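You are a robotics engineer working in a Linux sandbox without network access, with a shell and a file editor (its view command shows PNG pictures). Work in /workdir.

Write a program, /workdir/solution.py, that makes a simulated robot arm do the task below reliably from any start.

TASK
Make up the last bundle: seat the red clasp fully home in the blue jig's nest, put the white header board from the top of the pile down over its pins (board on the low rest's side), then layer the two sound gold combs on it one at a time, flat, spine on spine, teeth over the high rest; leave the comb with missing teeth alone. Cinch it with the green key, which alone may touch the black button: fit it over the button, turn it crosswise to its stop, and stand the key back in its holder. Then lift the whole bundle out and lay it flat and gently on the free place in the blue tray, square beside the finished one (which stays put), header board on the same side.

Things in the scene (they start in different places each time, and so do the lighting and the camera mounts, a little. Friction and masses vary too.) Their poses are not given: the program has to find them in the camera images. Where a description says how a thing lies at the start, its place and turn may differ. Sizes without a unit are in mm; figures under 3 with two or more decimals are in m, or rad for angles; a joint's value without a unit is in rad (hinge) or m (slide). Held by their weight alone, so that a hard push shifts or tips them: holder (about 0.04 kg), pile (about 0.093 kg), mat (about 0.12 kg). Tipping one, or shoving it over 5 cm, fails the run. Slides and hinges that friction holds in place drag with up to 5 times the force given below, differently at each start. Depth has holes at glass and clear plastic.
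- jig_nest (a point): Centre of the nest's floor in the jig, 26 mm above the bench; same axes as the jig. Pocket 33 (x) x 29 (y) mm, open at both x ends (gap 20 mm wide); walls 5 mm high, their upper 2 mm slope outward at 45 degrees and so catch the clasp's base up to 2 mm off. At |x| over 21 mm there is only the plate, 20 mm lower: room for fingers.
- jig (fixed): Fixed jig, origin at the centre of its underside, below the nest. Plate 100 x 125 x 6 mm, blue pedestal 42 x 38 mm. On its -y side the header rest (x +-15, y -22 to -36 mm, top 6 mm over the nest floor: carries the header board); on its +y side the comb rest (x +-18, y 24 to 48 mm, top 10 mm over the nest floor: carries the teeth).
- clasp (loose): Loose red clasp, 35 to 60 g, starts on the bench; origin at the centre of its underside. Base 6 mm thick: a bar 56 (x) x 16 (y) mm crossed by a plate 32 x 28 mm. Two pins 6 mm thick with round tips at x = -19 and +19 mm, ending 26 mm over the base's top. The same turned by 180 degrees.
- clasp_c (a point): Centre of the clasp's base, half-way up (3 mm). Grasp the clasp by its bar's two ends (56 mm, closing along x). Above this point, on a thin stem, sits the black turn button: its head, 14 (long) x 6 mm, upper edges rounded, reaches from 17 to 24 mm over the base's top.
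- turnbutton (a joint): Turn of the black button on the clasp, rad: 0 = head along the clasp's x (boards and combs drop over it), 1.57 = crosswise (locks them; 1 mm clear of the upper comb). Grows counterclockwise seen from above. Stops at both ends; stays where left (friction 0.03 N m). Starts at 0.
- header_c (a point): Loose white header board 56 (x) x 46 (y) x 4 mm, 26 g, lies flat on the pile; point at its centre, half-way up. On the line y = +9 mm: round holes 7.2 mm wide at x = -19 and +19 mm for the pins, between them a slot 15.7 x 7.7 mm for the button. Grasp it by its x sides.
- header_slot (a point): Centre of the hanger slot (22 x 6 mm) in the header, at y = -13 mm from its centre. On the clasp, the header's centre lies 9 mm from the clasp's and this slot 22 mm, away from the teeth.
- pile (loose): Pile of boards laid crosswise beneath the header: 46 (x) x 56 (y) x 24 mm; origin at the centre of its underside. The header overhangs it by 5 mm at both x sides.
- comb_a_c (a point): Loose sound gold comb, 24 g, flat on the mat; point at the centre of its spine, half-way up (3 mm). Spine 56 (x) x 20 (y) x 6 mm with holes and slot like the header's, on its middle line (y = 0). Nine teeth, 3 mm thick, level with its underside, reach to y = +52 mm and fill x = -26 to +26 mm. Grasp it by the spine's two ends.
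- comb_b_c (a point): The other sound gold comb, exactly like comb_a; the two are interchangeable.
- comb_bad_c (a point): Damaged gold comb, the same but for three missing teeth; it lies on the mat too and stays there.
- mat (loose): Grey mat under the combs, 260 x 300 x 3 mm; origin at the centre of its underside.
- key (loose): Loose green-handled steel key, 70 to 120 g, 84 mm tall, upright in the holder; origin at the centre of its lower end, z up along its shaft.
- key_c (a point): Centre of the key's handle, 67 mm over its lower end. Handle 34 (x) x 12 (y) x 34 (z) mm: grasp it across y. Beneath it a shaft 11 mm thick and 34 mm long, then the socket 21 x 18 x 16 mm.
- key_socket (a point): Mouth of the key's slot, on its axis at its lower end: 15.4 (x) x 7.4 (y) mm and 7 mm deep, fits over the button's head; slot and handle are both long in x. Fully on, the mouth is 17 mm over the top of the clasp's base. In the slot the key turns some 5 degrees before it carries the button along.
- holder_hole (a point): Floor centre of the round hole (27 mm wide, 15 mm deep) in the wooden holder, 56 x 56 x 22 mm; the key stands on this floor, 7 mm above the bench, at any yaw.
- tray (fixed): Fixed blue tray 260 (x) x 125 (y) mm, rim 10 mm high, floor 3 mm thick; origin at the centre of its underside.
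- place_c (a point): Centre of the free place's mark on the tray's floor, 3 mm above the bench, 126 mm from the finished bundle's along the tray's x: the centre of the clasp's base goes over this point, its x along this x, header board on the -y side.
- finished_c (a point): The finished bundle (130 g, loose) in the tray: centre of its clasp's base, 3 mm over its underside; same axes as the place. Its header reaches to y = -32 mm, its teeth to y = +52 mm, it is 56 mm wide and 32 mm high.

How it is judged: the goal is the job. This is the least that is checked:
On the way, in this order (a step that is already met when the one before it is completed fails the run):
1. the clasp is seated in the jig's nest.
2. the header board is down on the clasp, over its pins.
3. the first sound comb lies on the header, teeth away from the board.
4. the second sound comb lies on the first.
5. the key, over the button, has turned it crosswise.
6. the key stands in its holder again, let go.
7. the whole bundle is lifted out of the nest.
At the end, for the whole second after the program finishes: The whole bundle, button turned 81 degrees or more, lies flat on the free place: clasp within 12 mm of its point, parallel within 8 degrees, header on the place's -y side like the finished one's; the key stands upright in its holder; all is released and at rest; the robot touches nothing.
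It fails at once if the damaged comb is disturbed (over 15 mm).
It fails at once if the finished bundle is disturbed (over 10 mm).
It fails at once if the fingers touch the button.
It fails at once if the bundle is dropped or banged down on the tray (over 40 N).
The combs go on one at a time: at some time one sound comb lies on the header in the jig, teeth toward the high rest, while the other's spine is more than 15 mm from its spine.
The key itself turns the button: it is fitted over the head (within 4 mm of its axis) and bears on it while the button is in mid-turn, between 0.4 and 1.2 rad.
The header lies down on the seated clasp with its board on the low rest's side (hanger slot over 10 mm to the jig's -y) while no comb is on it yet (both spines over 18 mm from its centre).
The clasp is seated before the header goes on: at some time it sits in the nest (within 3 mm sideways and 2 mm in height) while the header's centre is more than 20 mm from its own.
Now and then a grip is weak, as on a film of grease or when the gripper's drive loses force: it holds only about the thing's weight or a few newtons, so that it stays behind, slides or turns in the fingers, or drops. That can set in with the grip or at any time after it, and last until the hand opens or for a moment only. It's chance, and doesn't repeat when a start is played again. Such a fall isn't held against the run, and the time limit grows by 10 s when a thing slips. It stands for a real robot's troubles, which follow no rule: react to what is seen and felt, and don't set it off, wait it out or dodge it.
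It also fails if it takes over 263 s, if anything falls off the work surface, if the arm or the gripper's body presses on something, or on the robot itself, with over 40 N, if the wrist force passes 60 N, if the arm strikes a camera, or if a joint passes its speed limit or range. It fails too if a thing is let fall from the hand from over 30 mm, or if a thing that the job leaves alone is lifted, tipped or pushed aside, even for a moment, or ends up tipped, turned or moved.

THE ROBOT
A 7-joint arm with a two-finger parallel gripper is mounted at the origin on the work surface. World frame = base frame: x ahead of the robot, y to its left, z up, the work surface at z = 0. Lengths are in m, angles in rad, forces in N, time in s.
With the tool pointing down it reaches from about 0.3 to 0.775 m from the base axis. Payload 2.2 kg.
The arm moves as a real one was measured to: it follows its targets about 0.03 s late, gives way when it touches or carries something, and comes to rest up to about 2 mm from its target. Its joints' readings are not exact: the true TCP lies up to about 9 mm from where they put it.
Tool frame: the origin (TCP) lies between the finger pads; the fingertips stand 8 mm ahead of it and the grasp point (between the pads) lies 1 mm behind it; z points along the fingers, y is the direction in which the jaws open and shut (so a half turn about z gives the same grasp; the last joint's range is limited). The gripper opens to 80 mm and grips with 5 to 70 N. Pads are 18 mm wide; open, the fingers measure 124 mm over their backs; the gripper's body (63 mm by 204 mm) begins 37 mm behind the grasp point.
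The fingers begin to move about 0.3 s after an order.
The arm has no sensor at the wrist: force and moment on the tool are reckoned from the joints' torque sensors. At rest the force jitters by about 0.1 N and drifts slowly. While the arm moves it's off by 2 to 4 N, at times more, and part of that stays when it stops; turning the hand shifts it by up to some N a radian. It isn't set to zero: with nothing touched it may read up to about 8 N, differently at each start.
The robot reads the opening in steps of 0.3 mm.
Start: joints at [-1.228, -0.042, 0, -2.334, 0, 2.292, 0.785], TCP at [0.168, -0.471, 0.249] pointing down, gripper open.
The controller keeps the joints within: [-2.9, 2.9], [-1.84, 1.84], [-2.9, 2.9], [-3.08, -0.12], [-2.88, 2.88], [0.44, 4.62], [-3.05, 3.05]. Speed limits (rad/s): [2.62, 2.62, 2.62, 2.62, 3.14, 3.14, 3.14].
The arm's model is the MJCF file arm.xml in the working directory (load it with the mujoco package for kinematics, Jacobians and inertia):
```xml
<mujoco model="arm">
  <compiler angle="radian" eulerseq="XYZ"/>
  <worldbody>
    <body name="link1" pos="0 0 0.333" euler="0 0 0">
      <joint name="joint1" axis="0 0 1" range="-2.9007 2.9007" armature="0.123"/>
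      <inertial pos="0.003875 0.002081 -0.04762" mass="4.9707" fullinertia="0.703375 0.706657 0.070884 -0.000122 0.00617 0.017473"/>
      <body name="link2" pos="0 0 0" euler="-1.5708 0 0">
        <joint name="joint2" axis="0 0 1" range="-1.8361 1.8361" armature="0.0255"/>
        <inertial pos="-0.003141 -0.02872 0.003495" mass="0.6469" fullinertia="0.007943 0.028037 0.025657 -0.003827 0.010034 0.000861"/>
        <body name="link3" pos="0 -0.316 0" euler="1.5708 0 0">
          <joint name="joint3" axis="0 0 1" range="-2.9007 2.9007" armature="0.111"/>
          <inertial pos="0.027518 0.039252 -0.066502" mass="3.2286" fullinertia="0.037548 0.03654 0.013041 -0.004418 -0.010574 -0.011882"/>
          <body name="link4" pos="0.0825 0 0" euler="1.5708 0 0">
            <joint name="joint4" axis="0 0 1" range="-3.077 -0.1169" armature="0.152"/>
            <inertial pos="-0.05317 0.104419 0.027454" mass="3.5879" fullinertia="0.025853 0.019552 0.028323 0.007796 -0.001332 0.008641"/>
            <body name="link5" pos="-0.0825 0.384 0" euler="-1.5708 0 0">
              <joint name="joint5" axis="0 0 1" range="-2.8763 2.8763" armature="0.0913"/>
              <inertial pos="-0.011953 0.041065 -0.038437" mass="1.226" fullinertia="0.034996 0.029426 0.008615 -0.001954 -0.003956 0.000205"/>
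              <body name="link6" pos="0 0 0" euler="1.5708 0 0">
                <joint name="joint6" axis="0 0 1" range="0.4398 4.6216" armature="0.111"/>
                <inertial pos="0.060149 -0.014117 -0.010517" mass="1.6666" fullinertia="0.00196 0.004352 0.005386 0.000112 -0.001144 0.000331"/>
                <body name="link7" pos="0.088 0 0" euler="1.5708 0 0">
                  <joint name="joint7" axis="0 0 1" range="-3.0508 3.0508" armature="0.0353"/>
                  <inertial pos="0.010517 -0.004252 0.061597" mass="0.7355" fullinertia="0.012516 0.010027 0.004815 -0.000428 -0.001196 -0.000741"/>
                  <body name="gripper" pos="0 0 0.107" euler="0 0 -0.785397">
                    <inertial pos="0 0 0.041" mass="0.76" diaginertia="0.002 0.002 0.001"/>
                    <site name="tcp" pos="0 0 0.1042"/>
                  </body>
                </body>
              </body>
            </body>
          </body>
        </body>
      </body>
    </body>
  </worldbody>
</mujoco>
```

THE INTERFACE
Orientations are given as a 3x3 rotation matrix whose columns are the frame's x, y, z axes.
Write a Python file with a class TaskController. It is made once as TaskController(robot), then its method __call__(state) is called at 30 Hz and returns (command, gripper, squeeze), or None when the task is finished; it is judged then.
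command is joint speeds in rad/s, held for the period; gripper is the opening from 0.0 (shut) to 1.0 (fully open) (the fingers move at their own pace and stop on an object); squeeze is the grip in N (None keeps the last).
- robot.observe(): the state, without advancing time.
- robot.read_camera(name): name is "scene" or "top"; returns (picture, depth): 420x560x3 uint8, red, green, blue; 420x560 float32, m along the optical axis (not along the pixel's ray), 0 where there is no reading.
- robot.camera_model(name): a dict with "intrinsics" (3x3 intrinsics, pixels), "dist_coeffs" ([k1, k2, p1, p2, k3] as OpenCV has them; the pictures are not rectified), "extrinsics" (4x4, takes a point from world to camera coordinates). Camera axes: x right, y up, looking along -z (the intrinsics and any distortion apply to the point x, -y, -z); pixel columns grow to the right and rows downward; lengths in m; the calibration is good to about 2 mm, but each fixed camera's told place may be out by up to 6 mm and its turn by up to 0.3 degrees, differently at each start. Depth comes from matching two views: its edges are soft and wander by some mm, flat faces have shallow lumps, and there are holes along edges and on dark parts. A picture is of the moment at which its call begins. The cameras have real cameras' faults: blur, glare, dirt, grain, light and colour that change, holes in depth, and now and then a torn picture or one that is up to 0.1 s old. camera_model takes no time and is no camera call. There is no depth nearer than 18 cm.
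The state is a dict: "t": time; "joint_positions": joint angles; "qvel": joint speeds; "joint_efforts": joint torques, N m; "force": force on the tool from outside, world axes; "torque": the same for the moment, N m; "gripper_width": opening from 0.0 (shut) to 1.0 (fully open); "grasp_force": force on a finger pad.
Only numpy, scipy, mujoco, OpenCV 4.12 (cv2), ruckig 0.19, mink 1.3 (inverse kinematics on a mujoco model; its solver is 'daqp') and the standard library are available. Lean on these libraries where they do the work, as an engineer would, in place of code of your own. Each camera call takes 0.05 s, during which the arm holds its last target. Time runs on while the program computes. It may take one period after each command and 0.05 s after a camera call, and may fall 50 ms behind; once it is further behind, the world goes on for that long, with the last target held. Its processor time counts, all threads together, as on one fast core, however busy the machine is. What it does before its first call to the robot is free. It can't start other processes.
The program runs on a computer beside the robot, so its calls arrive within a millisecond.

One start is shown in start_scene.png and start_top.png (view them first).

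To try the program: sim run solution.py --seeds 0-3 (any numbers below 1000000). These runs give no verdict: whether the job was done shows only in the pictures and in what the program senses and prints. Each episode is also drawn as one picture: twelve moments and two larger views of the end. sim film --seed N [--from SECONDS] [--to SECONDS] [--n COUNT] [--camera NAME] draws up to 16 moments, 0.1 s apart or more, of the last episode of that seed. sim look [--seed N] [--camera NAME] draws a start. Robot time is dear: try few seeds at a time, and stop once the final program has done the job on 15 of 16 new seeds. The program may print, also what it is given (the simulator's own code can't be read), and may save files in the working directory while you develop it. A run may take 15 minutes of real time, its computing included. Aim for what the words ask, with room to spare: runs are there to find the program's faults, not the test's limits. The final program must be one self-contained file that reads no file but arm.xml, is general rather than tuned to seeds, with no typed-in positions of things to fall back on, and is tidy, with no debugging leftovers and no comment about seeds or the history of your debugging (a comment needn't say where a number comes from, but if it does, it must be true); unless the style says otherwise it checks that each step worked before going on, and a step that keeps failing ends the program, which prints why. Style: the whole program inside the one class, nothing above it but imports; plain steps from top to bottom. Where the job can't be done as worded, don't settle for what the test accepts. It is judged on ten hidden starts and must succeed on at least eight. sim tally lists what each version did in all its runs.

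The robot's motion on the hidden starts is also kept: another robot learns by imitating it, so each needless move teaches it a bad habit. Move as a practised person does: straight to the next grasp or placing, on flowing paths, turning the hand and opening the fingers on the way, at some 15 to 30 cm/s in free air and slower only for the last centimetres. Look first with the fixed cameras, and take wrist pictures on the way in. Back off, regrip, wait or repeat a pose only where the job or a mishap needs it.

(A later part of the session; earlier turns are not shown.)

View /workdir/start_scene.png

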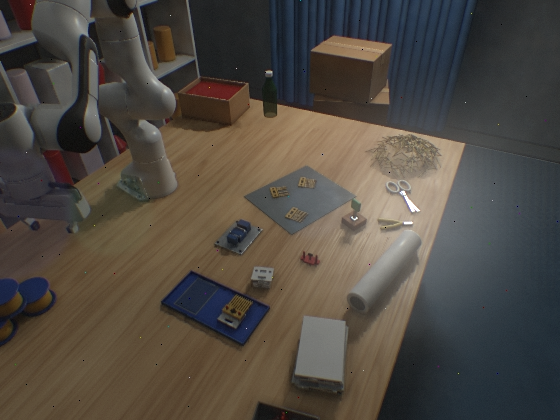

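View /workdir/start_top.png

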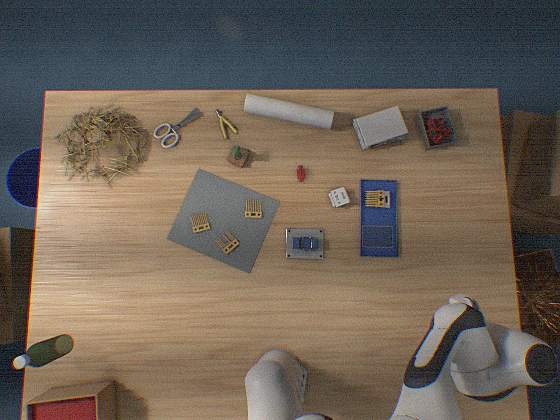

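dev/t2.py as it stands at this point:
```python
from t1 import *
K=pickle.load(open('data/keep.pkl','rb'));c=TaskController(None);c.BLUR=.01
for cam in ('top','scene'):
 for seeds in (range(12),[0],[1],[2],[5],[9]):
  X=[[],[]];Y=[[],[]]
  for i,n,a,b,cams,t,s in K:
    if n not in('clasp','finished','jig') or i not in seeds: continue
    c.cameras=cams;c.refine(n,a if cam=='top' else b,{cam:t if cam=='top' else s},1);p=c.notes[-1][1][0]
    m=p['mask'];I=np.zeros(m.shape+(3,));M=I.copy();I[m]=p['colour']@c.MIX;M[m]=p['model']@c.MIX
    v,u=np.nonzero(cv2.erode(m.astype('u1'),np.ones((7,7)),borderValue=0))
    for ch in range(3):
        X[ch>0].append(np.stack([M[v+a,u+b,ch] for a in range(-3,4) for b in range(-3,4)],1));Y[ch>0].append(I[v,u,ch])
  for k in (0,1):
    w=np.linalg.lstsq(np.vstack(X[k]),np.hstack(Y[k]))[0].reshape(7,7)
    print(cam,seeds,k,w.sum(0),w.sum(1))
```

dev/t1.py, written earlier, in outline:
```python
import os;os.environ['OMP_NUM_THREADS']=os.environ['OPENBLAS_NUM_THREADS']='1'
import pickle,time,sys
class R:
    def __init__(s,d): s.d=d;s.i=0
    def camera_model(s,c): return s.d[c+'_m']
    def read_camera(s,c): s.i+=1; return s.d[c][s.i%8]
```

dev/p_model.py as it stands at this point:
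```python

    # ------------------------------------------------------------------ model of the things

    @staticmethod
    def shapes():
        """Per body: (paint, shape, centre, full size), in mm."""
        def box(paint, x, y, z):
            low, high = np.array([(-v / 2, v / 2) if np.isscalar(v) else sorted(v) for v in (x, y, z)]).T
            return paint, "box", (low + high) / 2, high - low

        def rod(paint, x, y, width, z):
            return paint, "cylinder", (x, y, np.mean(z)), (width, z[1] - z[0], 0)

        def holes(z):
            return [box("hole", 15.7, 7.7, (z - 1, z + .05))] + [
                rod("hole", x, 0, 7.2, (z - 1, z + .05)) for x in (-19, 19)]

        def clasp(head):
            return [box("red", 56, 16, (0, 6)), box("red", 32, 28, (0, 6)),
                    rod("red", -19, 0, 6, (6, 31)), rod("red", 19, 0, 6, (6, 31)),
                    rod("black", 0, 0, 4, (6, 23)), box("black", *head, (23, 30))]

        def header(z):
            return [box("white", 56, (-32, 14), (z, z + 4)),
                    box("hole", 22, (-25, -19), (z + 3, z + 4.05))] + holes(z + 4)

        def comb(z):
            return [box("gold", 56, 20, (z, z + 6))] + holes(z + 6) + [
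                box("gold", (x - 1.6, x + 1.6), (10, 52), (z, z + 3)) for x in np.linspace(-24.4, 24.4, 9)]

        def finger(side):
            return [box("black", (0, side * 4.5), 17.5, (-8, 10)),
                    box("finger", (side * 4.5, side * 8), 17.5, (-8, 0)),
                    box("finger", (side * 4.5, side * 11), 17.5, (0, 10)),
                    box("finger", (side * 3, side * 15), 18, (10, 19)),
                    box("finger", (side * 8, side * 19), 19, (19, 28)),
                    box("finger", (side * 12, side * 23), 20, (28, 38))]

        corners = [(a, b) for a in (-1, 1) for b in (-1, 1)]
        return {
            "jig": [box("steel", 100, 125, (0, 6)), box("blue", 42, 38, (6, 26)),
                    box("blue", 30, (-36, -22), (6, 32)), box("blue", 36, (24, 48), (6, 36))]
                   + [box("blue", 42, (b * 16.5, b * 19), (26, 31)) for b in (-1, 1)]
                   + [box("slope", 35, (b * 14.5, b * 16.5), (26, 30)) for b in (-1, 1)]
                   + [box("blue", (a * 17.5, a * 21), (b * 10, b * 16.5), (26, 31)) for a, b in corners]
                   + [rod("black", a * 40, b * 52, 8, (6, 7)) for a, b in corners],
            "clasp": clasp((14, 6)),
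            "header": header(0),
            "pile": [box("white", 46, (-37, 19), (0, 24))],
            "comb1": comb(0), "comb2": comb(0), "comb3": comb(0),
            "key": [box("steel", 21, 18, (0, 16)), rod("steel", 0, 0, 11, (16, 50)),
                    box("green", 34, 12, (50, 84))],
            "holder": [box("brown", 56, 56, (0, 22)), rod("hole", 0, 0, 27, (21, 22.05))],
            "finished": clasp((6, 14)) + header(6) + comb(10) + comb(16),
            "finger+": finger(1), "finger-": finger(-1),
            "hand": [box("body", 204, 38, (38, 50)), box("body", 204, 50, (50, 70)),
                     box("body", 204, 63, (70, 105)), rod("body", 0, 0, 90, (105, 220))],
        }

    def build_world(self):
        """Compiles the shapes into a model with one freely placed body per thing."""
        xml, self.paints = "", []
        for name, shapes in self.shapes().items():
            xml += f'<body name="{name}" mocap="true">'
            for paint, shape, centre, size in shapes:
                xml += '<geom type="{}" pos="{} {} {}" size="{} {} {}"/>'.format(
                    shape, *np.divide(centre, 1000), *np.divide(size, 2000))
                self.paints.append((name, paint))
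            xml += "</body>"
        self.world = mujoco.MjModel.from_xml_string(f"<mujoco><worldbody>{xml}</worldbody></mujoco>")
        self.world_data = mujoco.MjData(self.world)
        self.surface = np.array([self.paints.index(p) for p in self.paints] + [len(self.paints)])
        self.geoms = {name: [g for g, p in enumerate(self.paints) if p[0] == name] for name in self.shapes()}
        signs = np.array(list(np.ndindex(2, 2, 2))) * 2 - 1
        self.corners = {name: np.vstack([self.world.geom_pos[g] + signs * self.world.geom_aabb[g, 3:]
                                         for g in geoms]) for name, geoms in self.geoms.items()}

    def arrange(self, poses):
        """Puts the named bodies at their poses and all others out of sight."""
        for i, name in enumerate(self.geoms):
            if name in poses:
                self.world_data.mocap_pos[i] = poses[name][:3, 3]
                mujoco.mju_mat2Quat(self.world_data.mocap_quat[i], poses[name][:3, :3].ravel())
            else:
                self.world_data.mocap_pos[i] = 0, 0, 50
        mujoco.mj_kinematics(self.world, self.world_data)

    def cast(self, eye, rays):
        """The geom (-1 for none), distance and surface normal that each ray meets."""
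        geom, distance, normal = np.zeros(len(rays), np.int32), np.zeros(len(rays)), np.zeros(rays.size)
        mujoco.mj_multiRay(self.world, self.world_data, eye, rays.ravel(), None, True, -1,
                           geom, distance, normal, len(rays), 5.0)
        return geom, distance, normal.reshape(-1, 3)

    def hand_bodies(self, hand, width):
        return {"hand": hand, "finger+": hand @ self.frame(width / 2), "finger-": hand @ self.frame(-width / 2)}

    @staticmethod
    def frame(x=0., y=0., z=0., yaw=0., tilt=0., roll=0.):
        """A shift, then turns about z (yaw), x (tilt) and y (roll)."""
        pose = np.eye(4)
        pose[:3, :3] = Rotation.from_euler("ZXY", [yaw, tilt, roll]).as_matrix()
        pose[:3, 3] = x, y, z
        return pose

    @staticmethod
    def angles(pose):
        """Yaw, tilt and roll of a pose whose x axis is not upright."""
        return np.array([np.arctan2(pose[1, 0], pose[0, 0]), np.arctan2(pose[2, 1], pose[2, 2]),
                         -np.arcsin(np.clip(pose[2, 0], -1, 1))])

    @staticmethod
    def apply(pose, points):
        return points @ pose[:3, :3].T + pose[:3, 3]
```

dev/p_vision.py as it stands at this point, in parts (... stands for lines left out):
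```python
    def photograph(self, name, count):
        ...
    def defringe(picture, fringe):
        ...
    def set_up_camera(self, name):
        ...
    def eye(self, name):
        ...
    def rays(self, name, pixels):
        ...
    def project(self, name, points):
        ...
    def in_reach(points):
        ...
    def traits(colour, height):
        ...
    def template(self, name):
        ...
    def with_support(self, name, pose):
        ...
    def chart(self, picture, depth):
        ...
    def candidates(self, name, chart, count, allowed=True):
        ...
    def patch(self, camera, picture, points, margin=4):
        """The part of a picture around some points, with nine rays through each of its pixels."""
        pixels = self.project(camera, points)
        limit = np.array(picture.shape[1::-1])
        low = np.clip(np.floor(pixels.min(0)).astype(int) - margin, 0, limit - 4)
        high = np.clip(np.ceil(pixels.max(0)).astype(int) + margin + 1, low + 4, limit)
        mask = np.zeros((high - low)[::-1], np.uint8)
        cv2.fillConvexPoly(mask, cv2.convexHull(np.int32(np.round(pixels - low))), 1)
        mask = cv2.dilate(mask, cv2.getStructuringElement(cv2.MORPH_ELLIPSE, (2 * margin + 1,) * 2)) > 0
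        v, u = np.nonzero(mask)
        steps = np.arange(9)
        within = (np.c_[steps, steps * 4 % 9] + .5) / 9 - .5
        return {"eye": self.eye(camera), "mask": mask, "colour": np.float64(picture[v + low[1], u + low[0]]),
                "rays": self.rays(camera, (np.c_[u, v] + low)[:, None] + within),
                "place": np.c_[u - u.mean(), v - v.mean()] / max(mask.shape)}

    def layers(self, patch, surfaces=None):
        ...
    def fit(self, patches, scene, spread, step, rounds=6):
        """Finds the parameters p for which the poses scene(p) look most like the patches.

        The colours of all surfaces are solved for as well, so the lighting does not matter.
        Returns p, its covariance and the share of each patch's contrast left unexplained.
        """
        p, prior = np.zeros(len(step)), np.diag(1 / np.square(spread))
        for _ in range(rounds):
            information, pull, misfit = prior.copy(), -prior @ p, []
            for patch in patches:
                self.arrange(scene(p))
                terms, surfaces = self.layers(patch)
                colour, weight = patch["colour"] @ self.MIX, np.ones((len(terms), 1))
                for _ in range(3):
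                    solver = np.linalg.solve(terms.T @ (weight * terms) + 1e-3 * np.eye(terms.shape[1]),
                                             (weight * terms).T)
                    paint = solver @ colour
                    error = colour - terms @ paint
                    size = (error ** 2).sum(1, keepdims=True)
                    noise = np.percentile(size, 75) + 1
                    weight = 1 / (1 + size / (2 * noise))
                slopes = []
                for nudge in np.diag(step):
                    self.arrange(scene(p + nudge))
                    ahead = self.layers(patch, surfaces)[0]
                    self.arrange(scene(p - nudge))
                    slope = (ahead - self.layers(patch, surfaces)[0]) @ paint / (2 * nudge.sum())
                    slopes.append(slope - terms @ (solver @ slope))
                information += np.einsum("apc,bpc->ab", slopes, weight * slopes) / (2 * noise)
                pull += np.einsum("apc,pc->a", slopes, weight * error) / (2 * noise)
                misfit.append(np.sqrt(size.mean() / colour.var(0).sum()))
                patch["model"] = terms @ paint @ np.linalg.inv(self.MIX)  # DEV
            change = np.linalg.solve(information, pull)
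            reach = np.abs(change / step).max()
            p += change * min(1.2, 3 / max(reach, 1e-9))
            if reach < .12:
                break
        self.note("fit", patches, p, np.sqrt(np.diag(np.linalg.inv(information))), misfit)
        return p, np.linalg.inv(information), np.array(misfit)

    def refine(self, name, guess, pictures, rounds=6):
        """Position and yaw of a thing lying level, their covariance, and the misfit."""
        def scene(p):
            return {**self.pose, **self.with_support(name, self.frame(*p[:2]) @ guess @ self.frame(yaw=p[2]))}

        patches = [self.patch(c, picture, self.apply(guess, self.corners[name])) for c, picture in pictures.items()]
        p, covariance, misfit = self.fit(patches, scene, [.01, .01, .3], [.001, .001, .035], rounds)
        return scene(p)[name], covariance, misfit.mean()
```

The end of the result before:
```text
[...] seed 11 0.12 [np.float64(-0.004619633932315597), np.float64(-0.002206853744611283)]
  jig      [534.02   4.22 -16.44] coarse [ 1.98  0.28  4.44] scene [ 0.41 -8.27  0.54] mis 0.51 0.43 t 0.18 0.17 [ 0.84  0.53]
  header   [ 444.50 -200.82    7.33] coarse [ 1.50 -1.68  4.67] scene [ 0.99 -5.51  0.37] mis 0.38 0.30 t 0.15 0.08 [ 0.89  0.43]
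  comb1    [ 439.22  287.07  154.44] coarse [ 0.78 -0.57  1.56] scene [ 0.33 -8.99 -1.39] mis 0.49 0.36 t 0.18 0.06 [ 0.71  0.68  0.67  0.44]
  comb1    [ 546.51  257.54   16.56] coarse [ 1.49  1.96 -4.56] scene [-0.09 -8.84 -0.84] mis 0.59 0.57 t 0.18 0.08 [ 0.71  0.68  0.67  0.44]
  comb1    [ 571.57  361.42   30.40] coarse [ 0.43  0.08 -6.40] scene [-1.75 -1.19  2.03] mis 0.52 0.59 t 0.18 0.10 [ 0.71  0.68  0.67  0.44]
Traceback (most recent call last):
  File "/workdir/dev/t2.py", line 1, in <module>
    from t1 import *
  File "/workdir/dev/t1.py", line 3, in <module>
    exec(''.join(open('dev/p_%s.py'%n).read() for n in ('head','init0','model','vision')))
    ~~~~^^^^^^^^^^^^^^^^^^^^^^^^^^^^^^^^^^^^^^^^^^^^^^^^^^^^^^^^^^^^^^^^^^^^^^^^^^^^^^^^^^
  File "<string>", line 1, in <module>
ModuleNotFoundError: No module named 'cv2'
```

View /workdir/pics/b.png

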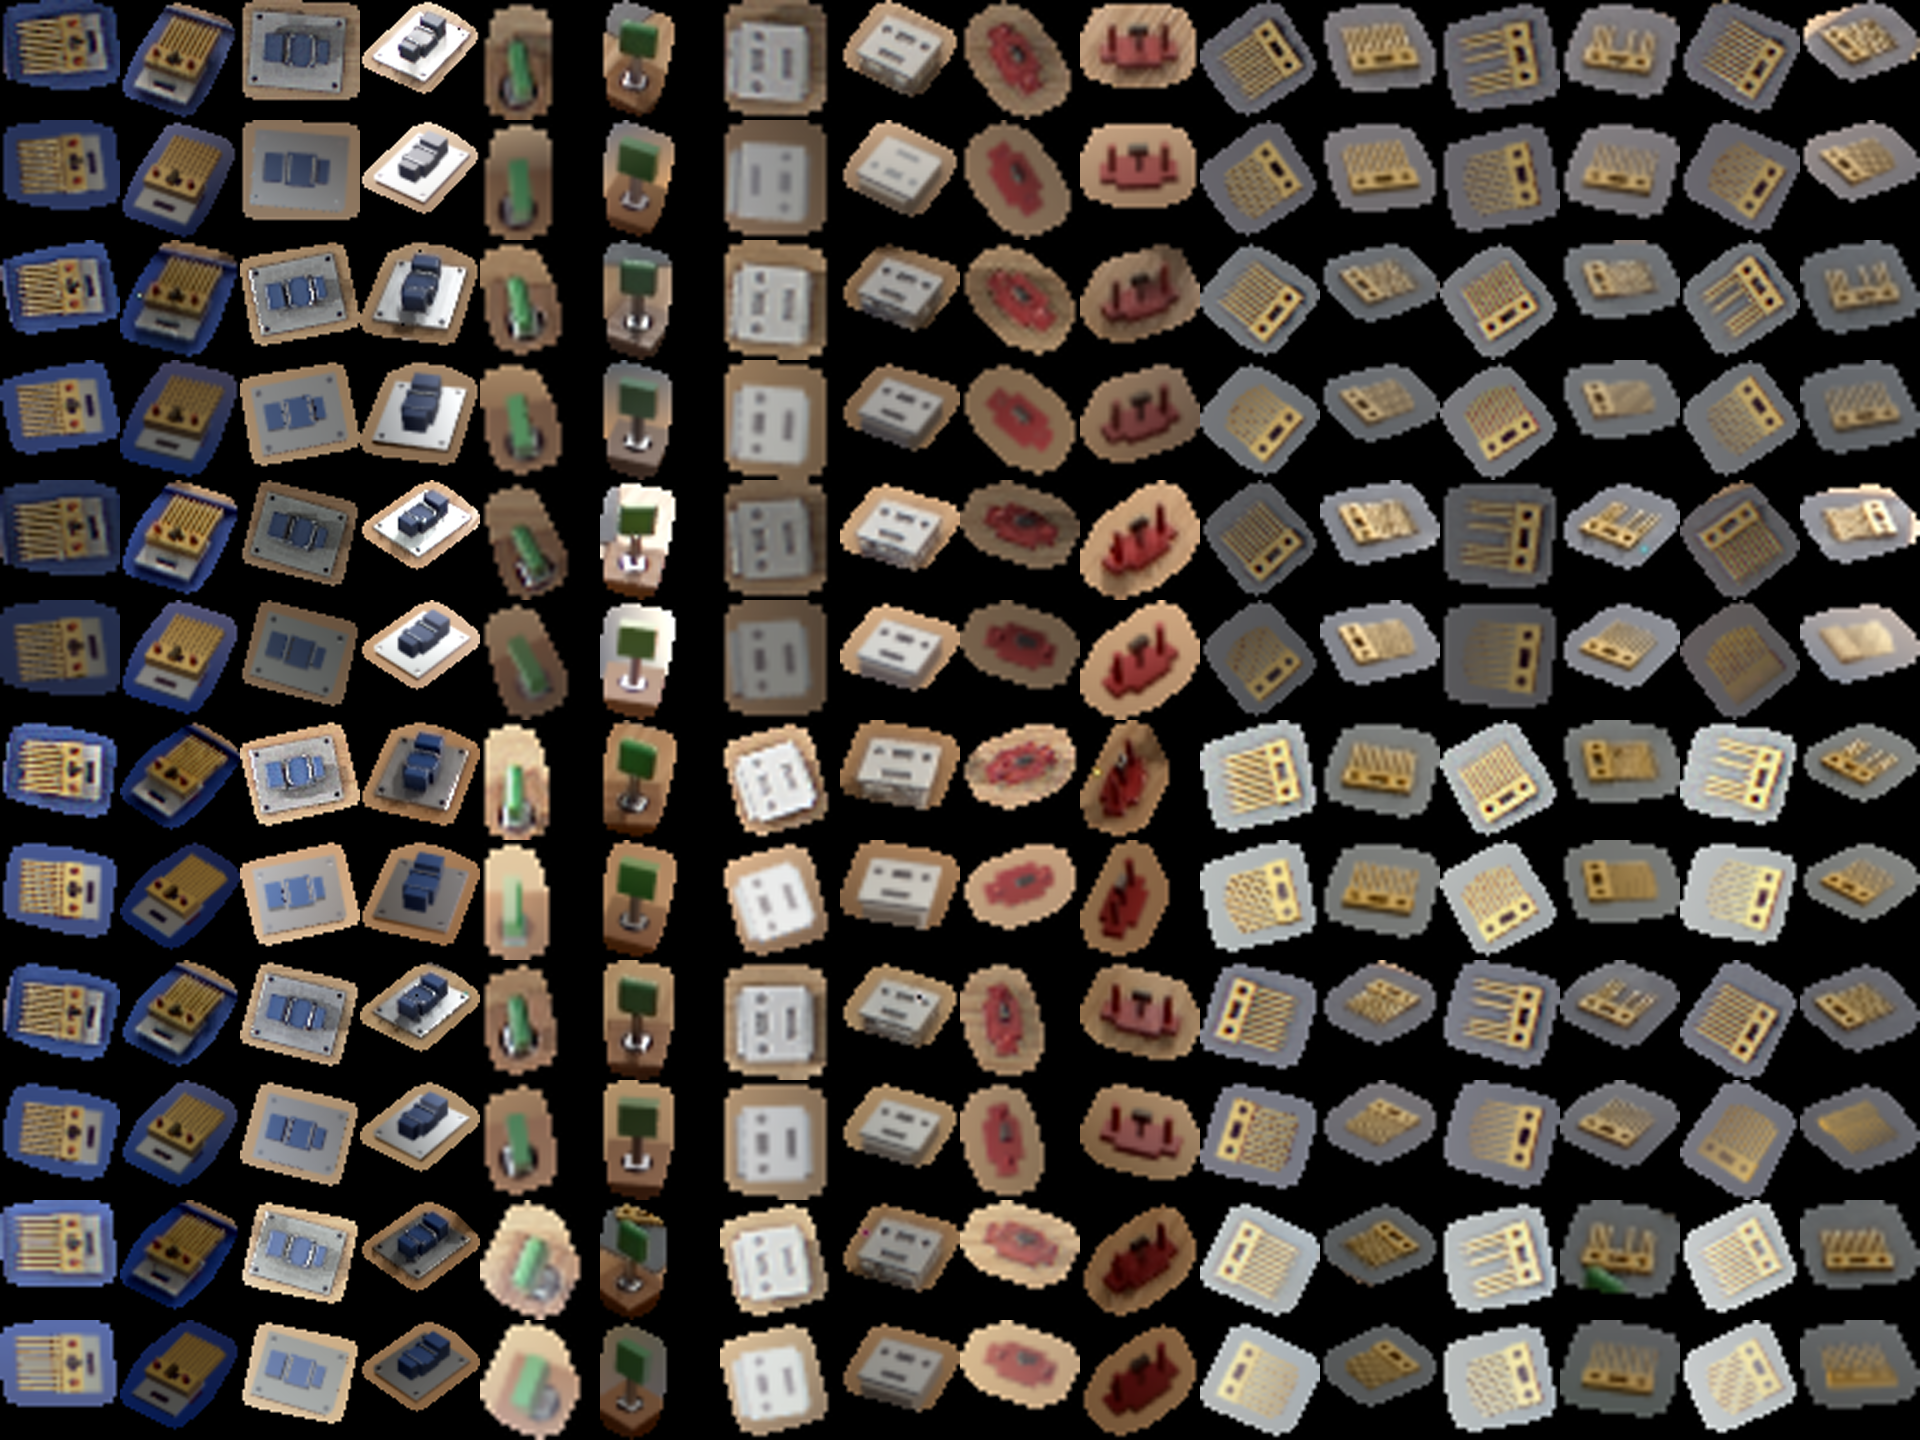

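```bash
cd /workdir; python dev/t2.py; cat > dev/t3.py <<'E'
from t1 import *
K=pickle.load(open('data/keep.pkl','rb'));c=TaskController(None)
rows=[]
for cam in ('top','scene'):
  row=[]
  for name,z,r in (('jig',.006,.075),('jig',.031,.06),('comb1',.003,.06),('header',.004,.06)):
    A=[]
    for i,n,a,b,cams,t,s in K:
        if n!=name or (n=='header' and i==6): continue
        c.cameras=cams;y,x=np.mgrid[r:-r:480j,-r:r:480j]
        px=c.project(cam,c.apply(a if cam=='top' else b,np.dstack([x,y,z+0*x]))).reshape(480,480,2).astype('f4')
        A.append(cv2.remap(t if cam=='top' else s,px,None,cv2.INTER_LANCZOS4))
    im=np.clip(np.mean(A,0)[...,::-1]*1.2,0,255).astype('u1').copy()
    for g in np.arange(-70,71,10):
        for h in np.arange(-70,71,10): cv2.circle(im,(int(round(239.5+g/1e3/r*239.5)),int(round(239.5+h/1e3/r*239.5))),2 if g==0==h else 1,(0,0,255),-1)
    row.append(im)
  rows.append(np.hstack(row))
cv2.imwrite('pics/a.png',np.vstack(rows))
E
python dev/t3.py
```

View /workdir/pics/a.png

```text
top range(0, 12) 0 [ 0.21 -0.13  0.20  0.75  0.11 -0.14 -0.02] [ 0.09 -0.04 -0.09  1.16 -0.16  0.02  0.01]
top range(0, 12) 1 [-0.07  0.02  0.22  0.55  0.37 -0.09  0.00] [-0.04 -0.01  0.19  0.65  0.31 -0.05 -0.06]
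top [0] 0 [ 0.33 -0.39  0.20  0.92  0.01  0.00 -0.09] [ 0.08 -0.04 -0.02  1.02 -0.08  0.18 -0.15]
top [0] 1 [-0.10  0.04  0.28  0.51  0.38 -0.11 -0.00] [-0.00 -0.07  0.19  0.66  0.33  0.03 -0.13]
top [1] 0 [ 0.13  0.01  0.06  0.83  0.11 -0.10 -0.04] [ 0.03  0.03 -0.20  1.30 -0.08 -0.11  0.03]
top [1] 1 [-0.12 -0.00  0.22  0.73  0.22 -0.09  0.02] [-0.06  0.05  0.15  0.64  0.40 -0.16 -0.02]
top [2] 0 [ 0.18 -0.08  0.16  0.77  0.16 -0.23  0.02] [ 0.06 -0.06 -0.06  1.19 -0.12 -0.06  0.04]
top [2] 1 [-0.02 -0.07  0.23  0.68  0.25 -0.14  0.07] [-0.02 -0.06  0.20  0.67  0.34 -0.02 -0.12]
top [5] 0 [ 0.16  0.01  0.16  0.73  0.15 -0.17 -0.05] [ 0.14 -0.03 -0.11  1.07 -0.27  0.08  0.09]
top [5] 1 [-0.01 -0.01  0.20  0.62  0.27 -0.14  0.05] [-0.07  0.03  0.15  0.67  0.37 -0.10 -0.07]
top [9] 0 [ 0.24 -0.18  0.29  0.72  0.11 -0.17 -0.03] [ 0.11 -0.05 -0.09  1.22 -0.22 -0.04  0.06]
top [9] 1 [-0.05 -0.02  0.26  0.51  0.40 -0.04 -0.04] [-0.02  0.03  0.14  0.63  0.33 -0.03 -0.06]
scene range(0, 12) 0 [-0.03 -0.01  0.02  0.81  0.21  0.04 -0.07] [ 0.07 -0.02  0.21  0.57  0.26 -0.08 -0.04]
scene range(0, 12) 1 [-0.03 -0.02  0.28  0.51  0.26  0.06 -0.05] [-0.07  0.09  0.22  0.46  0.33  0.09 -0.11]
scene [0] 0 [ 0.06 -0.13  0.02  0.53  0.48  0.12 -0.10] [ 0.20 -0.10  0.24  0.48  0.28 -0.06 -0.06]
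scene [0] 1 [-0.05 -0.00  0.25  0.51  0.28  0.08 -0.04] [-0.08  0.13  0.29  0.36  0.39  0.10 -0.16]
scene [1] 0 [-0.06  0.04 -0.01  0.93  0.09  0.03 -0.02] [-0.01 -0.04  0.18  0.80  0.14 -0.01 -0.08]
scene [1] 1 [-0.08  0.03  0.27  0.62  0.20  0.01 -0.04] [-0.06  0.07  0.23  0.49  0.33  0.04 -0.08]
scene [2] 0 [-0.07  0.01 -0.03  0.93  0.12  0.11 -0.10] [ 0.14 -0.03  0.26  0.58  0.20 -0.11 -0.07]
scene [2] 1 [ 0.02 -0.07  0.27  0.51  0.26  0.09 -0.07] [-0.11  0.15  0.18  0.48  0.29  0.14 -0.12]
scene [5] 0 [-0.12  0.14 -0.06  0.92  0.10 -0.06  0.12] [ 0.04 -0.11  0.27  0.75  0.20  0.01 -0.15]
scene [5] 1 [ 0.00 -0.01  0.28  0.50  0.24  0.03 -0.01] [-0.05  0.03  0.25  0.49  0.29  0.17 -0.16]
scene [9] 0 [-0.04  0.08 -0.07  0.86  0.10  0.04  0.04] [ 0.08 -0.01  0.22  0.66  0.22  0.04 -0.21]
scene [9] 1 [-0.01  0.01  0.27  0.49  0.24 -0.02  0.04] [-0.08  0.09  0.21  0.47  0.30  0.15 -0.13]
```

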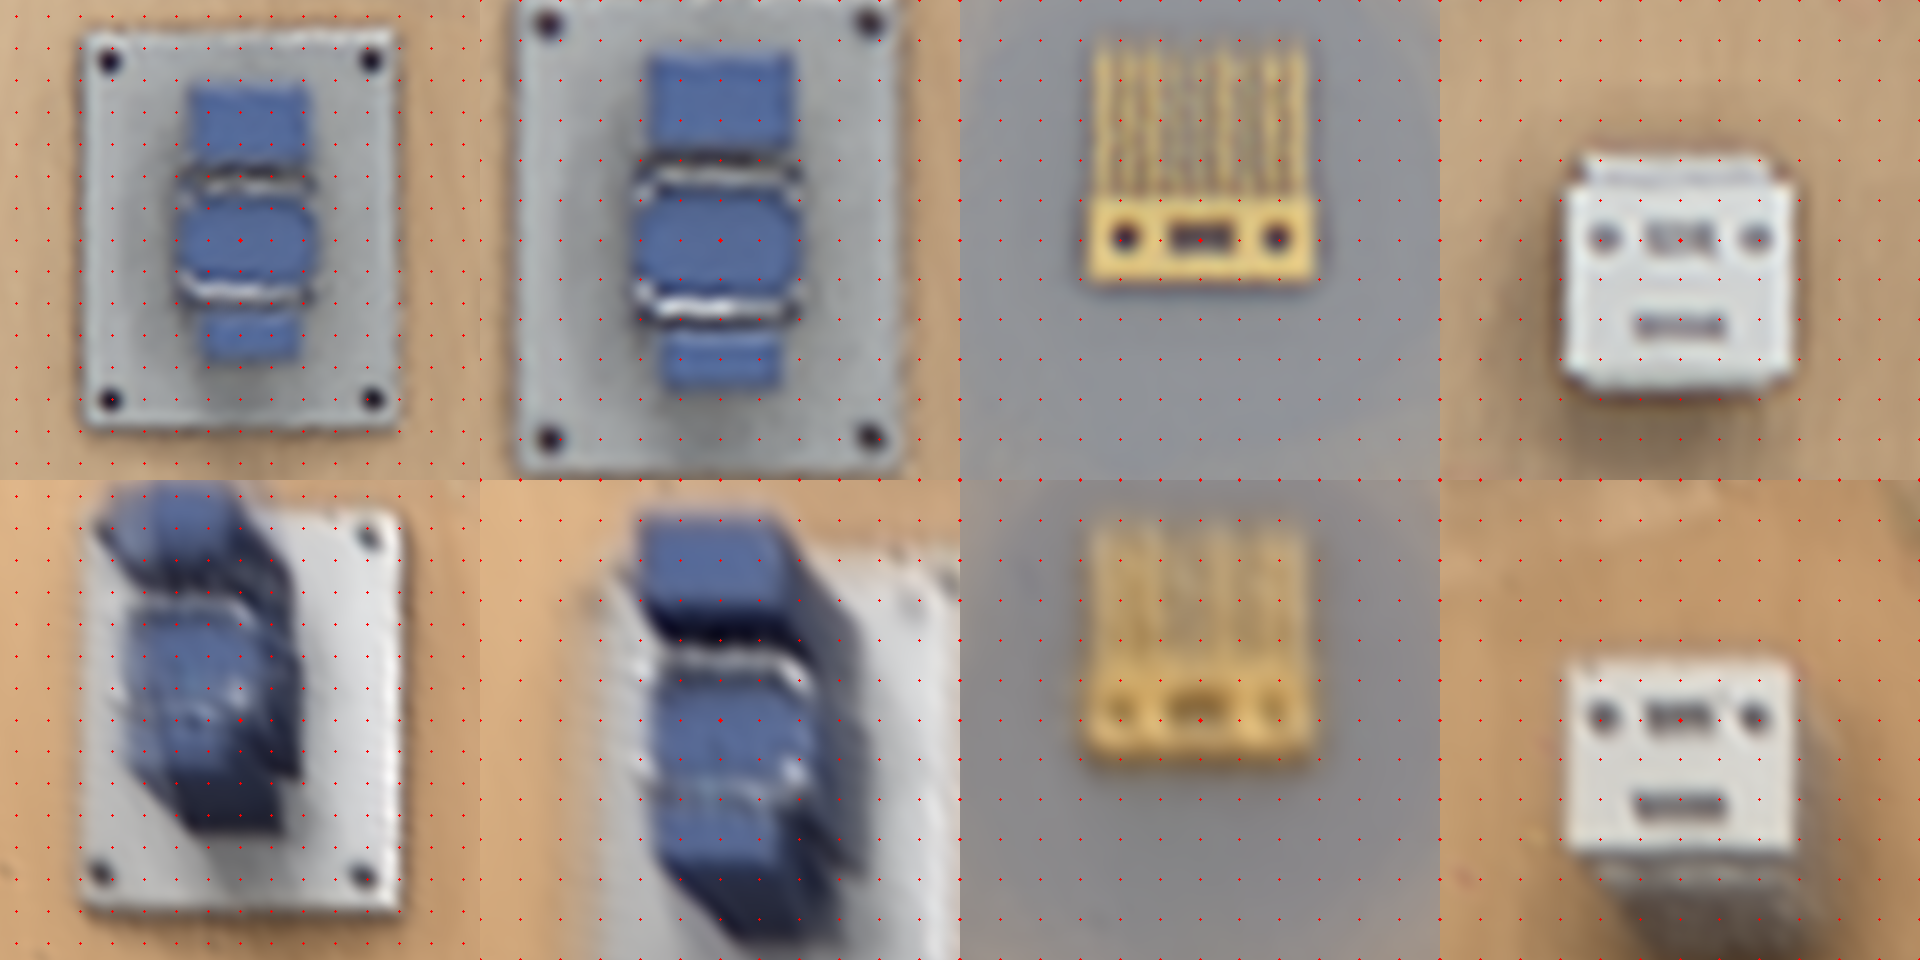

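```bash
cd /workdir; python - <<'E'
s=open('dev/p_model.py').read()
a=s.index('            "jig": [');b=s.index('            "clasp": clasp')
s=s[:a]+'''            "jig": [box("steel", 100, (-62.5+P['py'], 62.5+P['py']), (0, 6)), box("blue", 42, 38, (6, 26)),
                    box("blue", 30, (-36, -22), (6, 32)), box("blue", 36, (24, 48), (6, 36))]
                   + [box("wall", 42, (b * 17, b * 19), (26, P['wh'])) for b in (-1, 1)]
                   + [box("slope", 35, (b * 14.5, b * 17), (26, 30.5)) for b in (-1, 1)]
                   + [box("slope", (a * 16.5, a * 19), (b * 10, b * 14.5), (26, 30.5)) for a, b in corners]
                   + [rod("black", a * P['sx'], P['py'] + b * P['sy'], P['sd'], (6, P['sh'])) for a, b in corners],
'''+s[b:]
s=s.replace('''box("gold", (x - 1.6, x + 1.6), (10, 52), (z, z + 3)) for x in np.linspace(-24.4, 24.4, 9)]''','''box("teeth", (x, x + P['tw']), (10, 52), (z, z + 3)) for x in np.linspace(-26, 26-P['tw'], 9)]''')
open('dev/p_model.py','w').write(s)
s=open('dev/p_init0.py').read().replace('"slope":','"wall": (70, 70, 80), "teeth": (200, 165, 90), "slope":');open('dev/p_init0.py','w').write(s)
s=open('dev/t1.py').read().replace("exec(","P=dict(py=3,wh=29,sx=41,sy=53.3,sd=8,sh=7,tw=3.2,lum=.6,ao=1,rob=2)\nexec(");open('dev/t1.py','w').write(s)
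s=open('dev/p_vision.py').read()
s=s.replace('''        return {"eye": self.eye(camera), "mask": mask, "colour": np.float64(picture[v + low[1], u + low[0]]),''','''        colour = picture[low[1]:high[1], low[0]:high[0]] @ self.MIX
        colour[..., 0] = cv2.GaussianBlur(colour[..., 0], (3, 3), P['lum'])  # brightness is sharper than hue
        return {"eye": self.eye(camera), "mask": mask, "colour": colour[mask],''')
a=s.index("        p, prior = np.zeros(len(step))");b=s.index("    def refine(")
s=s[:a]+'''        def draw(at, surfaces):
            self.arrange(scene(at))
            return zip(*[self.layers(patch, shown) for patch, shown in zip(patches, surfaces)])

        p, prior, anchor = np.zeros(len(step)), np.diag(1 / np.square(spread)), np.inf
        for _ in range(rounds):
            if np.abs((p - anchor) / step).max() > .8:
                anchor = p.copy()
                drawn, surfaces = draw(p, [None] * len(patches))
                changes = [[(a - b) / (2 * nudge.sum()) for a, b in
                            zip(next(draw(p + nudge, surfaces)), next(draw(p - nudge, surfaces)))]
                           for nudge in np.diag(step)]
            else:
                drawn, _ = draw(p, surfaces)
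            information, pull, misfit = prior.copy(), -prior @ p, []
            for patch, terms, change in zip(patches, drawn, zip(*changes)):
                colour, weight = patch["colour"], np.ones((len(terms), 1))
                for _ in range(3):
                    weighted = (weight * terms).T
                    inverse = np.linalg.inv(weighted @ terms + 1e-3 * np.eye(terms.shape[1]))
                    paint = inverse @ (weighted @ colour)
                    error = colour - terms @ paint
                    size = (error ** 2).sum(1, keepdims=True)
                    noise = P['rob'] * (np.percentile(size, 75) + 1)
                    weight = 1 / (1 + size / noise)
                slopes = np.array(change) @ paint
                slopes -= terms @ (inverse @ (weighted @ slopes))
                information += np.einsum("apc,bpc->ab", slopes, weight * slopes) / noise
                pull += np.einsum("apc,pc->a", slopes, weight * error) / noise
                misfit.append(np.sqrt(size.mean() / colour.var(0).sum()))
                patch["model"] = terms @ paint  # DEV
            correction = np.linalg.solve(information, pull)
            reach = np.abs(correction / step).max()
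            p += correction * min(1.2, 3 / max(reach, 1e-9))
            if reach < .06:
                break
        self.note("fit", patches, p, np.sqrt(np.diag(np.linalg.inv(information))), misfit)  # DEV
        return p, np.linalg.inv(information), np.array(misfit)

'''+s[b:]
open('dev/p_vision.py','w').write(s)
s=open('dev/t1.py').read().replace("=p[k]\n","=p[k]@np.linalg.inv(TaskController.MIX)\n");open('dev/t1.py','w').write(s)
E
sed -i 's/BLUR = .5/BLUR = .65/' dev/p_init0.py
cat > dev/t4.py <<'E'
from t1 import *
import t1, multiprocessing as mp
K=pickle.load(open('data/keep.pkl','rb'));P0=dict(P)
def ev(ch):
    P.update(P0);P.update(ch);c=TaskController(None);c.BLUR=ch.get('blur',c.BLUR);c.MIX=c.MIX*[1,ch.get('chr',1),ch.get('chr',1)];res={};t=time.time()
    for seed in range(12):
        L=[]
        for i,n,a,b,cams,tp,s in K:
            if i!=seed or n=='key': continue
            if i==6 and n=='header': f=c.frame(0,-.018,0,np.pi);a=a@f;b=b@f
            c.cameras=cams;a,_,ma=c.refine(n,a,{'top':tp},10);b,_,mb=c.refine(n,b,{'scene':s},10)
            L.append((n,complex(*a[:2,3])-.5,complex(*(b-a)[:2,3])*1e3,np.degrees(c.angles(np.linalg.inv(a)@b)[0]),ma,mb))
        A=np.array([[1,l[1]] for l in L]);y=np.array([l[2] for l in L]);w=np.ones(len(L))
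        for k in range(5): co=np.linalg.lstsq(A*w[:,None],y*w)[0];r=y-A@co;w=1/np.sqrt(1+abs(r)**2)
        for l,e in zip(L,r): res.setdefault(l[0],[]).append((e.real,e.imag,*l[3:]))
    o=str(ch)+' %.1fs\n'%(time.time()-t)
    for n,v in res.items(): o+='   %s m%s s%s\n'%(n[:3],np.mean(v,0),np.std(v,0)[:3])
    return o
if __name__=='__main__':
    print(''.join(mp.Pool(4).map(ev,eval(sys.argv[1]))))
E
python dev/t4.py "[{},dict(py=2.5,tw=2.6),dict(py=3.5,tw=4),dict(sh=9,tw=3.6),dict(wh=31,chr=.5),dict(lum=.9,blur=.85),dict(rob=8),dict(lum=.3,blur=.5)]"
```

```text
{} 8.9s
   fin m[-0.25 -0.07  0.04  0.32  0.48] s[ 0.26  0.26  0.24]
   jig m[ 0.39 -0.45  0.84  0.39  0.33] s[ 0.60  0.46  0.61]
   hea m[-0.19  0.09  0.32  0.33  0.25] s[ 0.28  0.28  0.70]
   cla m[ 0.33  0.42  0.00  0.31  0.28] s[ 0.47  0.42  0.95]
   com m[-0.01  0.05 -0.14  0.49  0.36] s[ 0.80  0.74  2.00]
{'py': 2.5, 'tw': 2.6} 9.4s
   fin m[-0.28 -0.29  0.16  0.36  0.48] s[ 0.29  0.41  0.33]
   jig m[ 0.40 -0.39  0.89  0.40  0.33] s[ 0.54  0.46  0.64]
   hea m[-0.21  0.20  0.32  0.33  0.25] s[ 0.29  0.30  0.70]
   cla m[ 0.30  0.53  0.00  0.31  0.28] s[ 0.49  0.55  0.95]
   com m[ 0.02 -0.03 -0.14  0.49  0.36] s[ 0.61  0.79  2.39]
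{'py': 3.5, 'tw': 4} 11.4s
   fin m[-0.24 -0.14 -0.03  0.32  0.48] s[ 0.27  0.27  0.24]
   jig m[ 0.43 -0.32  0.82  0.39  0.33] s[ 0.64  0.43  0.64]
   hea m[-0.21  0.10  0.32  0.33  0.25] s[ 0.26  0.26  0.70]
   cla m[ 0.27  0.45  0.00  0.31  0.28] s[ 0.49  0.44  0.95]
   com m[-0.01 -0.03 -0.13  0.49  0.36] s[ 0.69  0.78  1.59]
{'sh': 9, 'tw': 3.6} 12.5s
   fin m[-0.24 -0.10 -0.02  0.32  0.48] s[ 0.23  0.25  0.19]
   jig m[ 0.48 -0.47  0.84  0.39  0.33] s[ 0.60  0.41  0.58]
   hea m[-0.22  0.12  0.32  0.33  0.25] s[ 0.26  0.28  0.70]
   cla m[ 0.27  0.48  0.00  0.31  0.28] s[ 0.51  0.46  0.95]
   com m[ 0.09 -0.03 -0.01  0.49  0.36] s[ 0.87  0.75  1.46]
{'wh': 31, 'chr': 0.5} 9.7s
   fin m[-0.20 -0.19 -0.11  0.36  0.52] s[ 0.16  0.17  0.39]
   jig m[ 0.35 -0.16  0.93  0.49  0.37] s[ 1.06  0.69  0.77]
   hea m[-0.20  0.10  0.32  0.35  0.26] s[ 0.27  0.26  0.68]
   cla m[ 0.28  0.67 -0.30  0.33  0.28] s[ 0.52  0.49  1.20]
   com m[ 0.08 -0.05 -0.26  0.51  0.41] s[ 0.70  0.94  1.97]
{'lum': 0.9, 'blur': 0.85} 10.5s
   fin m[-0.26 -0.19 -0.11  0.30  0.47] s[ 0.30  0.25  0.44]
   jig m[ 0.47 -0.38  0.98  0.36  0.32] s[ 0.70  0.55  0.64]
   hea m[-0.33  0.20  0.38  0.32  0.23] s[ 0.28  0.27  0.79]
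   cla m[ 0.53  0.57 -0.04  0.30  0.27] s[ 0.61  0.37  1.19]
   com m[-0.01 -0.04 -0.41  0.49  0.34] s[ 0.63  1.08  2.64]
{'rob': 8} 10.8s
   fin m[-0.25 -0.17  0.04  0.32  0.46] s[ 0.23  0.24  0.27]
   jig m[ 0.35 -0.34  0.99  0.39  0.33] s[ 0.75  0.45  0.66]
   hea m[-0.21  0.16  0.37  0.33  0.24] s[ 0.24  0.28  0.87]
   cla m[ 0.35  0.48  0.11  0.31  0.28] s[ 0.48  0.36  1.02]
   com m[-0.01 -0.18  0.09  0.48  0.35] s[ 0.73  1.06  2.42]
{'lum': 0.3, 'blur': 0.5} 7.1s
   fin m[-0.10 -0.15 -0.19  0.38  0.50] s[ 0.12  0.26  0.48]
   jig m[ 0.26 -0.46  0.71  0.49  0.38] s[ 0.55  0.37  0.60]
   hea m[-0.13  0.12  0.20  0.39  0.30] s[ 0.30  0.33  0.61]
   cla m[ 0.00  0.48  0.04  0.36  0.31] s[ 0.41  0.42  0.67]
   com m[-0.01  0.26 -0.20  0.53  0.44] s[ 0.96  1.58  1.74]
```

```bash
cd /workdir; python - <<'E'
s=open('dev/t4.py').read()
s=s.replace("if i!=seed or n=='key': continue","if i!=seed or n=='key': continue\n            if n=='comb1': b=a.copy();b[:2,3]+=np.median([(k[3]-k[2])[:2,3] for k in K if k[0]==i and k[1]==n],0);a=a@c.frame(.001,.001,0,.07)")
s=s.replace("    return o\n","    o+=str([(k//3,np.round(v[:3],1).tolist()) for k,v in enumerate(res['comb1']) if np.abs(v[:3]).max()>1.3])+'\\n'\n    return o\n")
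open('dev/t4.py','w').write(s)
s=open('dev/p_vision.py').read().replace("        pixels = self.project(camera, points)\n        limit","        margin=P.get('mg',4)\n        pixels = self.project(camera, points)\n        limit");open('dev/p_vision.py','w').write(s)
E
sed -i 's/rob=2)/rob=2,mg=4)/' dev/t1.py
python dev/t4.py "[{},dict(tw=5.8),dict(tw=4),dict(tw=5.8,mg=3),dict(tw=3.6,mg=3),dict(tw=5.8,mg=3,lum=.45,blur=.55),dict(tw=5.8,mg=3,lum=.45,blur=.55,rob=.7),dict(tw=5.8,mg=3,lum=.45,blur=.55,chr=1.6)]" | grep -v fin
```

```text
{} 8.8s
   jig m[ 0.37 -0.44  0.84  0.39  0.33] s[ 0.57  0.43  0.61]
   hea m[-0.21  0.09  0.32  0.33  0.25] s[ 0.28  0.27  0.70]
   cla m[ 0.33  0.42  0.00  0.31  0.28] s[ 0.46  0.43  0.95]
   com m[ 0.02 -0.02 -0.33  0.49  0.36] s[ 0.51  0.64  1.76]
[(1, [0.7, -1.0, -7.9]), (2, [0.2, -0.7, -1.4]), (3, [1.4, 0.6, -2.9]), (3, [-0.3, -0.3, -2.3]), (8, [-0.1, -0.0, 1.4]), (8, [1.8, -2.2, 4.2]), (10, [0.0, 0.2, -1.8])]
{'tw': 5.8} 8.2s
   jig m[ 0.42 -0.37  0.84  0.39  0.33] s[ 0.58  0.44  0.61]
   hea m[-0.14  0.12  0.32  0.33  0.25] s[ 0.26  0.24  0.70]
   cla m[ 0.44  0.46  0.00  0.31  0.28] s[ 0.51  0.47  0.95]
   com m[-0.04 -0.11  0.19  0.50  0.36] s[ 0.56  0.74  0.75]
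[(0, [0.0, 0.9, -1.4]), (1, [0.7, -3.4, -0.7]), (3, [-0.8, -0.4, -1.7]), (4, [-0.3, -0.2, 1.5]), (8, [-0.4, -0.1, 1.6]), (8, [1.7, -0.5, 1.9]), (10, [-1.9, -1.6, 0.1])]
{'tw': 4} 9.3s
   jig m[ 0.38 -0.43  0.84  0.39  0.33] s[ 0.67  0.44  0.61]
   hea m[-0.19  0.14  0.32  0.33  0.25] s[ 0.28  0.25  0.70]
   cla m[ 0.31  0.47  0.00  0.31  0.28] s[ 0.48  0.48  0.95]
   com m[-0.07  0.02 -0.04  0.49  0.36] s[ 0.54  0.50  1.81]
[(0, [0.6, -0.1, 1.4]), (1, [-0.2, 0.4, -7.6]), (2, [-0.1, -0.2, -1.5]), (3, [-0.2, 1.5, 2.2]), (3, [-0.2, -0.4, -1.3]), (8, [1.5, -1.0, 4.5]), (10, [0.4, 0.3, -1.8]), (10, [-1.8, 0.3, 3.4])]
{'tw': 5.8, 'mg': 3} 8.2s
   jig m[ 0.50 -0.36  0.85  0.40  0.33] s[ 0.65  0.47  0.58]
   hea m[-0.19  0.17  0.30  0.31  0.24] s[ 0.31  0.30  0.70]
   cla m[ 0.50  0.48  0.09  0.30  0.27] s[ 0.49  0.49  0.94]
   com m[ 0.01 -0.06  0.06  0.51  0.33] s[ 0.57  0.57  0.81]
[(0, [-0.1, 0.9, -1.3]), (1, [2.0, -2.1, -1.8]), (3, [0.6, 0.7, -1.6]), (3, [-0.7, -0.2, -1.6]), (4, [-0.3, -0.3, 1.8]), (8, [-0.3, -0.2, 1.8]), (8, [1.4, -0.6, 1.6])]
{'tw': 3.6, 'mg': 3} 8.6s
   jig m[ 0.43 -0.39  0.85  0.40  0.33] s[ 0.69  0.45  0.58]
   hea m[-0.28  0.20  0.30  0.31  0.24] s[ 0.28  0.29  0.70]
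   cla m[ 0.36  0.49  0.09  0.30  0.27] s[ 0.48  0.51  0.94]
   com m[ 0.06  0.01 -0.02  0.50  0.34] s[ 0.62  0.61  1.26]
[(1, [2.9, -1.0, -4.3]), (3, [0.8, 2.0, -0.3]), (3, [-0.3, -0.2, -2.0]), (4, [0.1, 0.2, 1.6]), (6, [0.3, 0.1, -1.8]), (7, [-0.2, 0.3, 1.7]), (8, [1.5, -1.1, 3.3]), (10, [0.0, 0.1, -2.0])]
{'tw': 5.8, 'mg': 3, 'lum': 0.45, 'blur': 0.55} 7.5s
   jig m[ 0.36 -0.43  0.72  0.46  0.36] s[ 0.53  0.39  0.56]
   hea m[-0.10  0.17  0.30  0.35  0.27] s[ 0.32  0.32  0.63]
   cla m[ 0.28  0.50  0.10  0.33  0.29] s[ 0.43  0.48  0.76]
   com m[-0.04 -0.08  0.03  0.54  0.38] s[ 0.44  0.71  0.74]
[(0, [0.1, 0.7, -1.7]), (1, [1.2, -3.1, -1.0]), (3, [0.2, 1.2, -1.8]), (4, [-0.2, -0.3, 1.5]), (8, [-0.2, -0.3, 1.6]), (10, [-2.0, -2.0, 0.8])]
{'tw': 5.8, 'mg': 3, 'lum': 0.45, 'blur': 0.55, 'rob': 0.7} 7.6s
   jig m[ 0.30 -0.39  0.73  0.46  0.36] s[ 0.39  0.36  0.50]
   hea m[-0.11  0.14  0.22  0.35  0.27] s[ 0.34  0.29  0.59]
   cla m[ 0.22  0.45 -0.03  0.33  0.29] s[ 0.45  0.55  0.70]
   com m[-0.07 -0.06  0.08  0.54  0.38] s[ 0.43  0.64  0.80]
[(0, [0.1, 0.8, -1.4]), (1, [0.2, -2.6, -2.0]), (3, [0.3, 0.9, -2.0]), (4, [0.0, -0.4, 1.4]), (8, [-0.4, -0.3, 1.4]), (10, [-2.1, -2.0, 1.0])]
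{'tw': 5.8, 'mg': 3, 'lum': 0.45, 'blur': 0.55, 'chr': 1.6} 7.6s
   jig m[ 0.46 -0.58  0.70  0.36  0.32] s[ 0.45  0.40  0.48]
   hea m[-0.15  0.32  0.26  0.33  0.26] s[ 0.34  0.35  0.50]
   cla m[ 0.20  0.37  0.15  0.30  0.29] s[ 0.42  0.47  0.76]
   com m[-0.05  0.01 -0.04  0.52  0.34] s[ 0.41  0.43  1.00]
[(0, [-0.1, 0.5, -1.6]), (1, [0.7, -1.4, -3.5]), (3, [0.8, 0.7, -2.6]), (4, [-0.1, -0.2, 1.6]), (10, [-1.6, -1.0, 2.1])]
```

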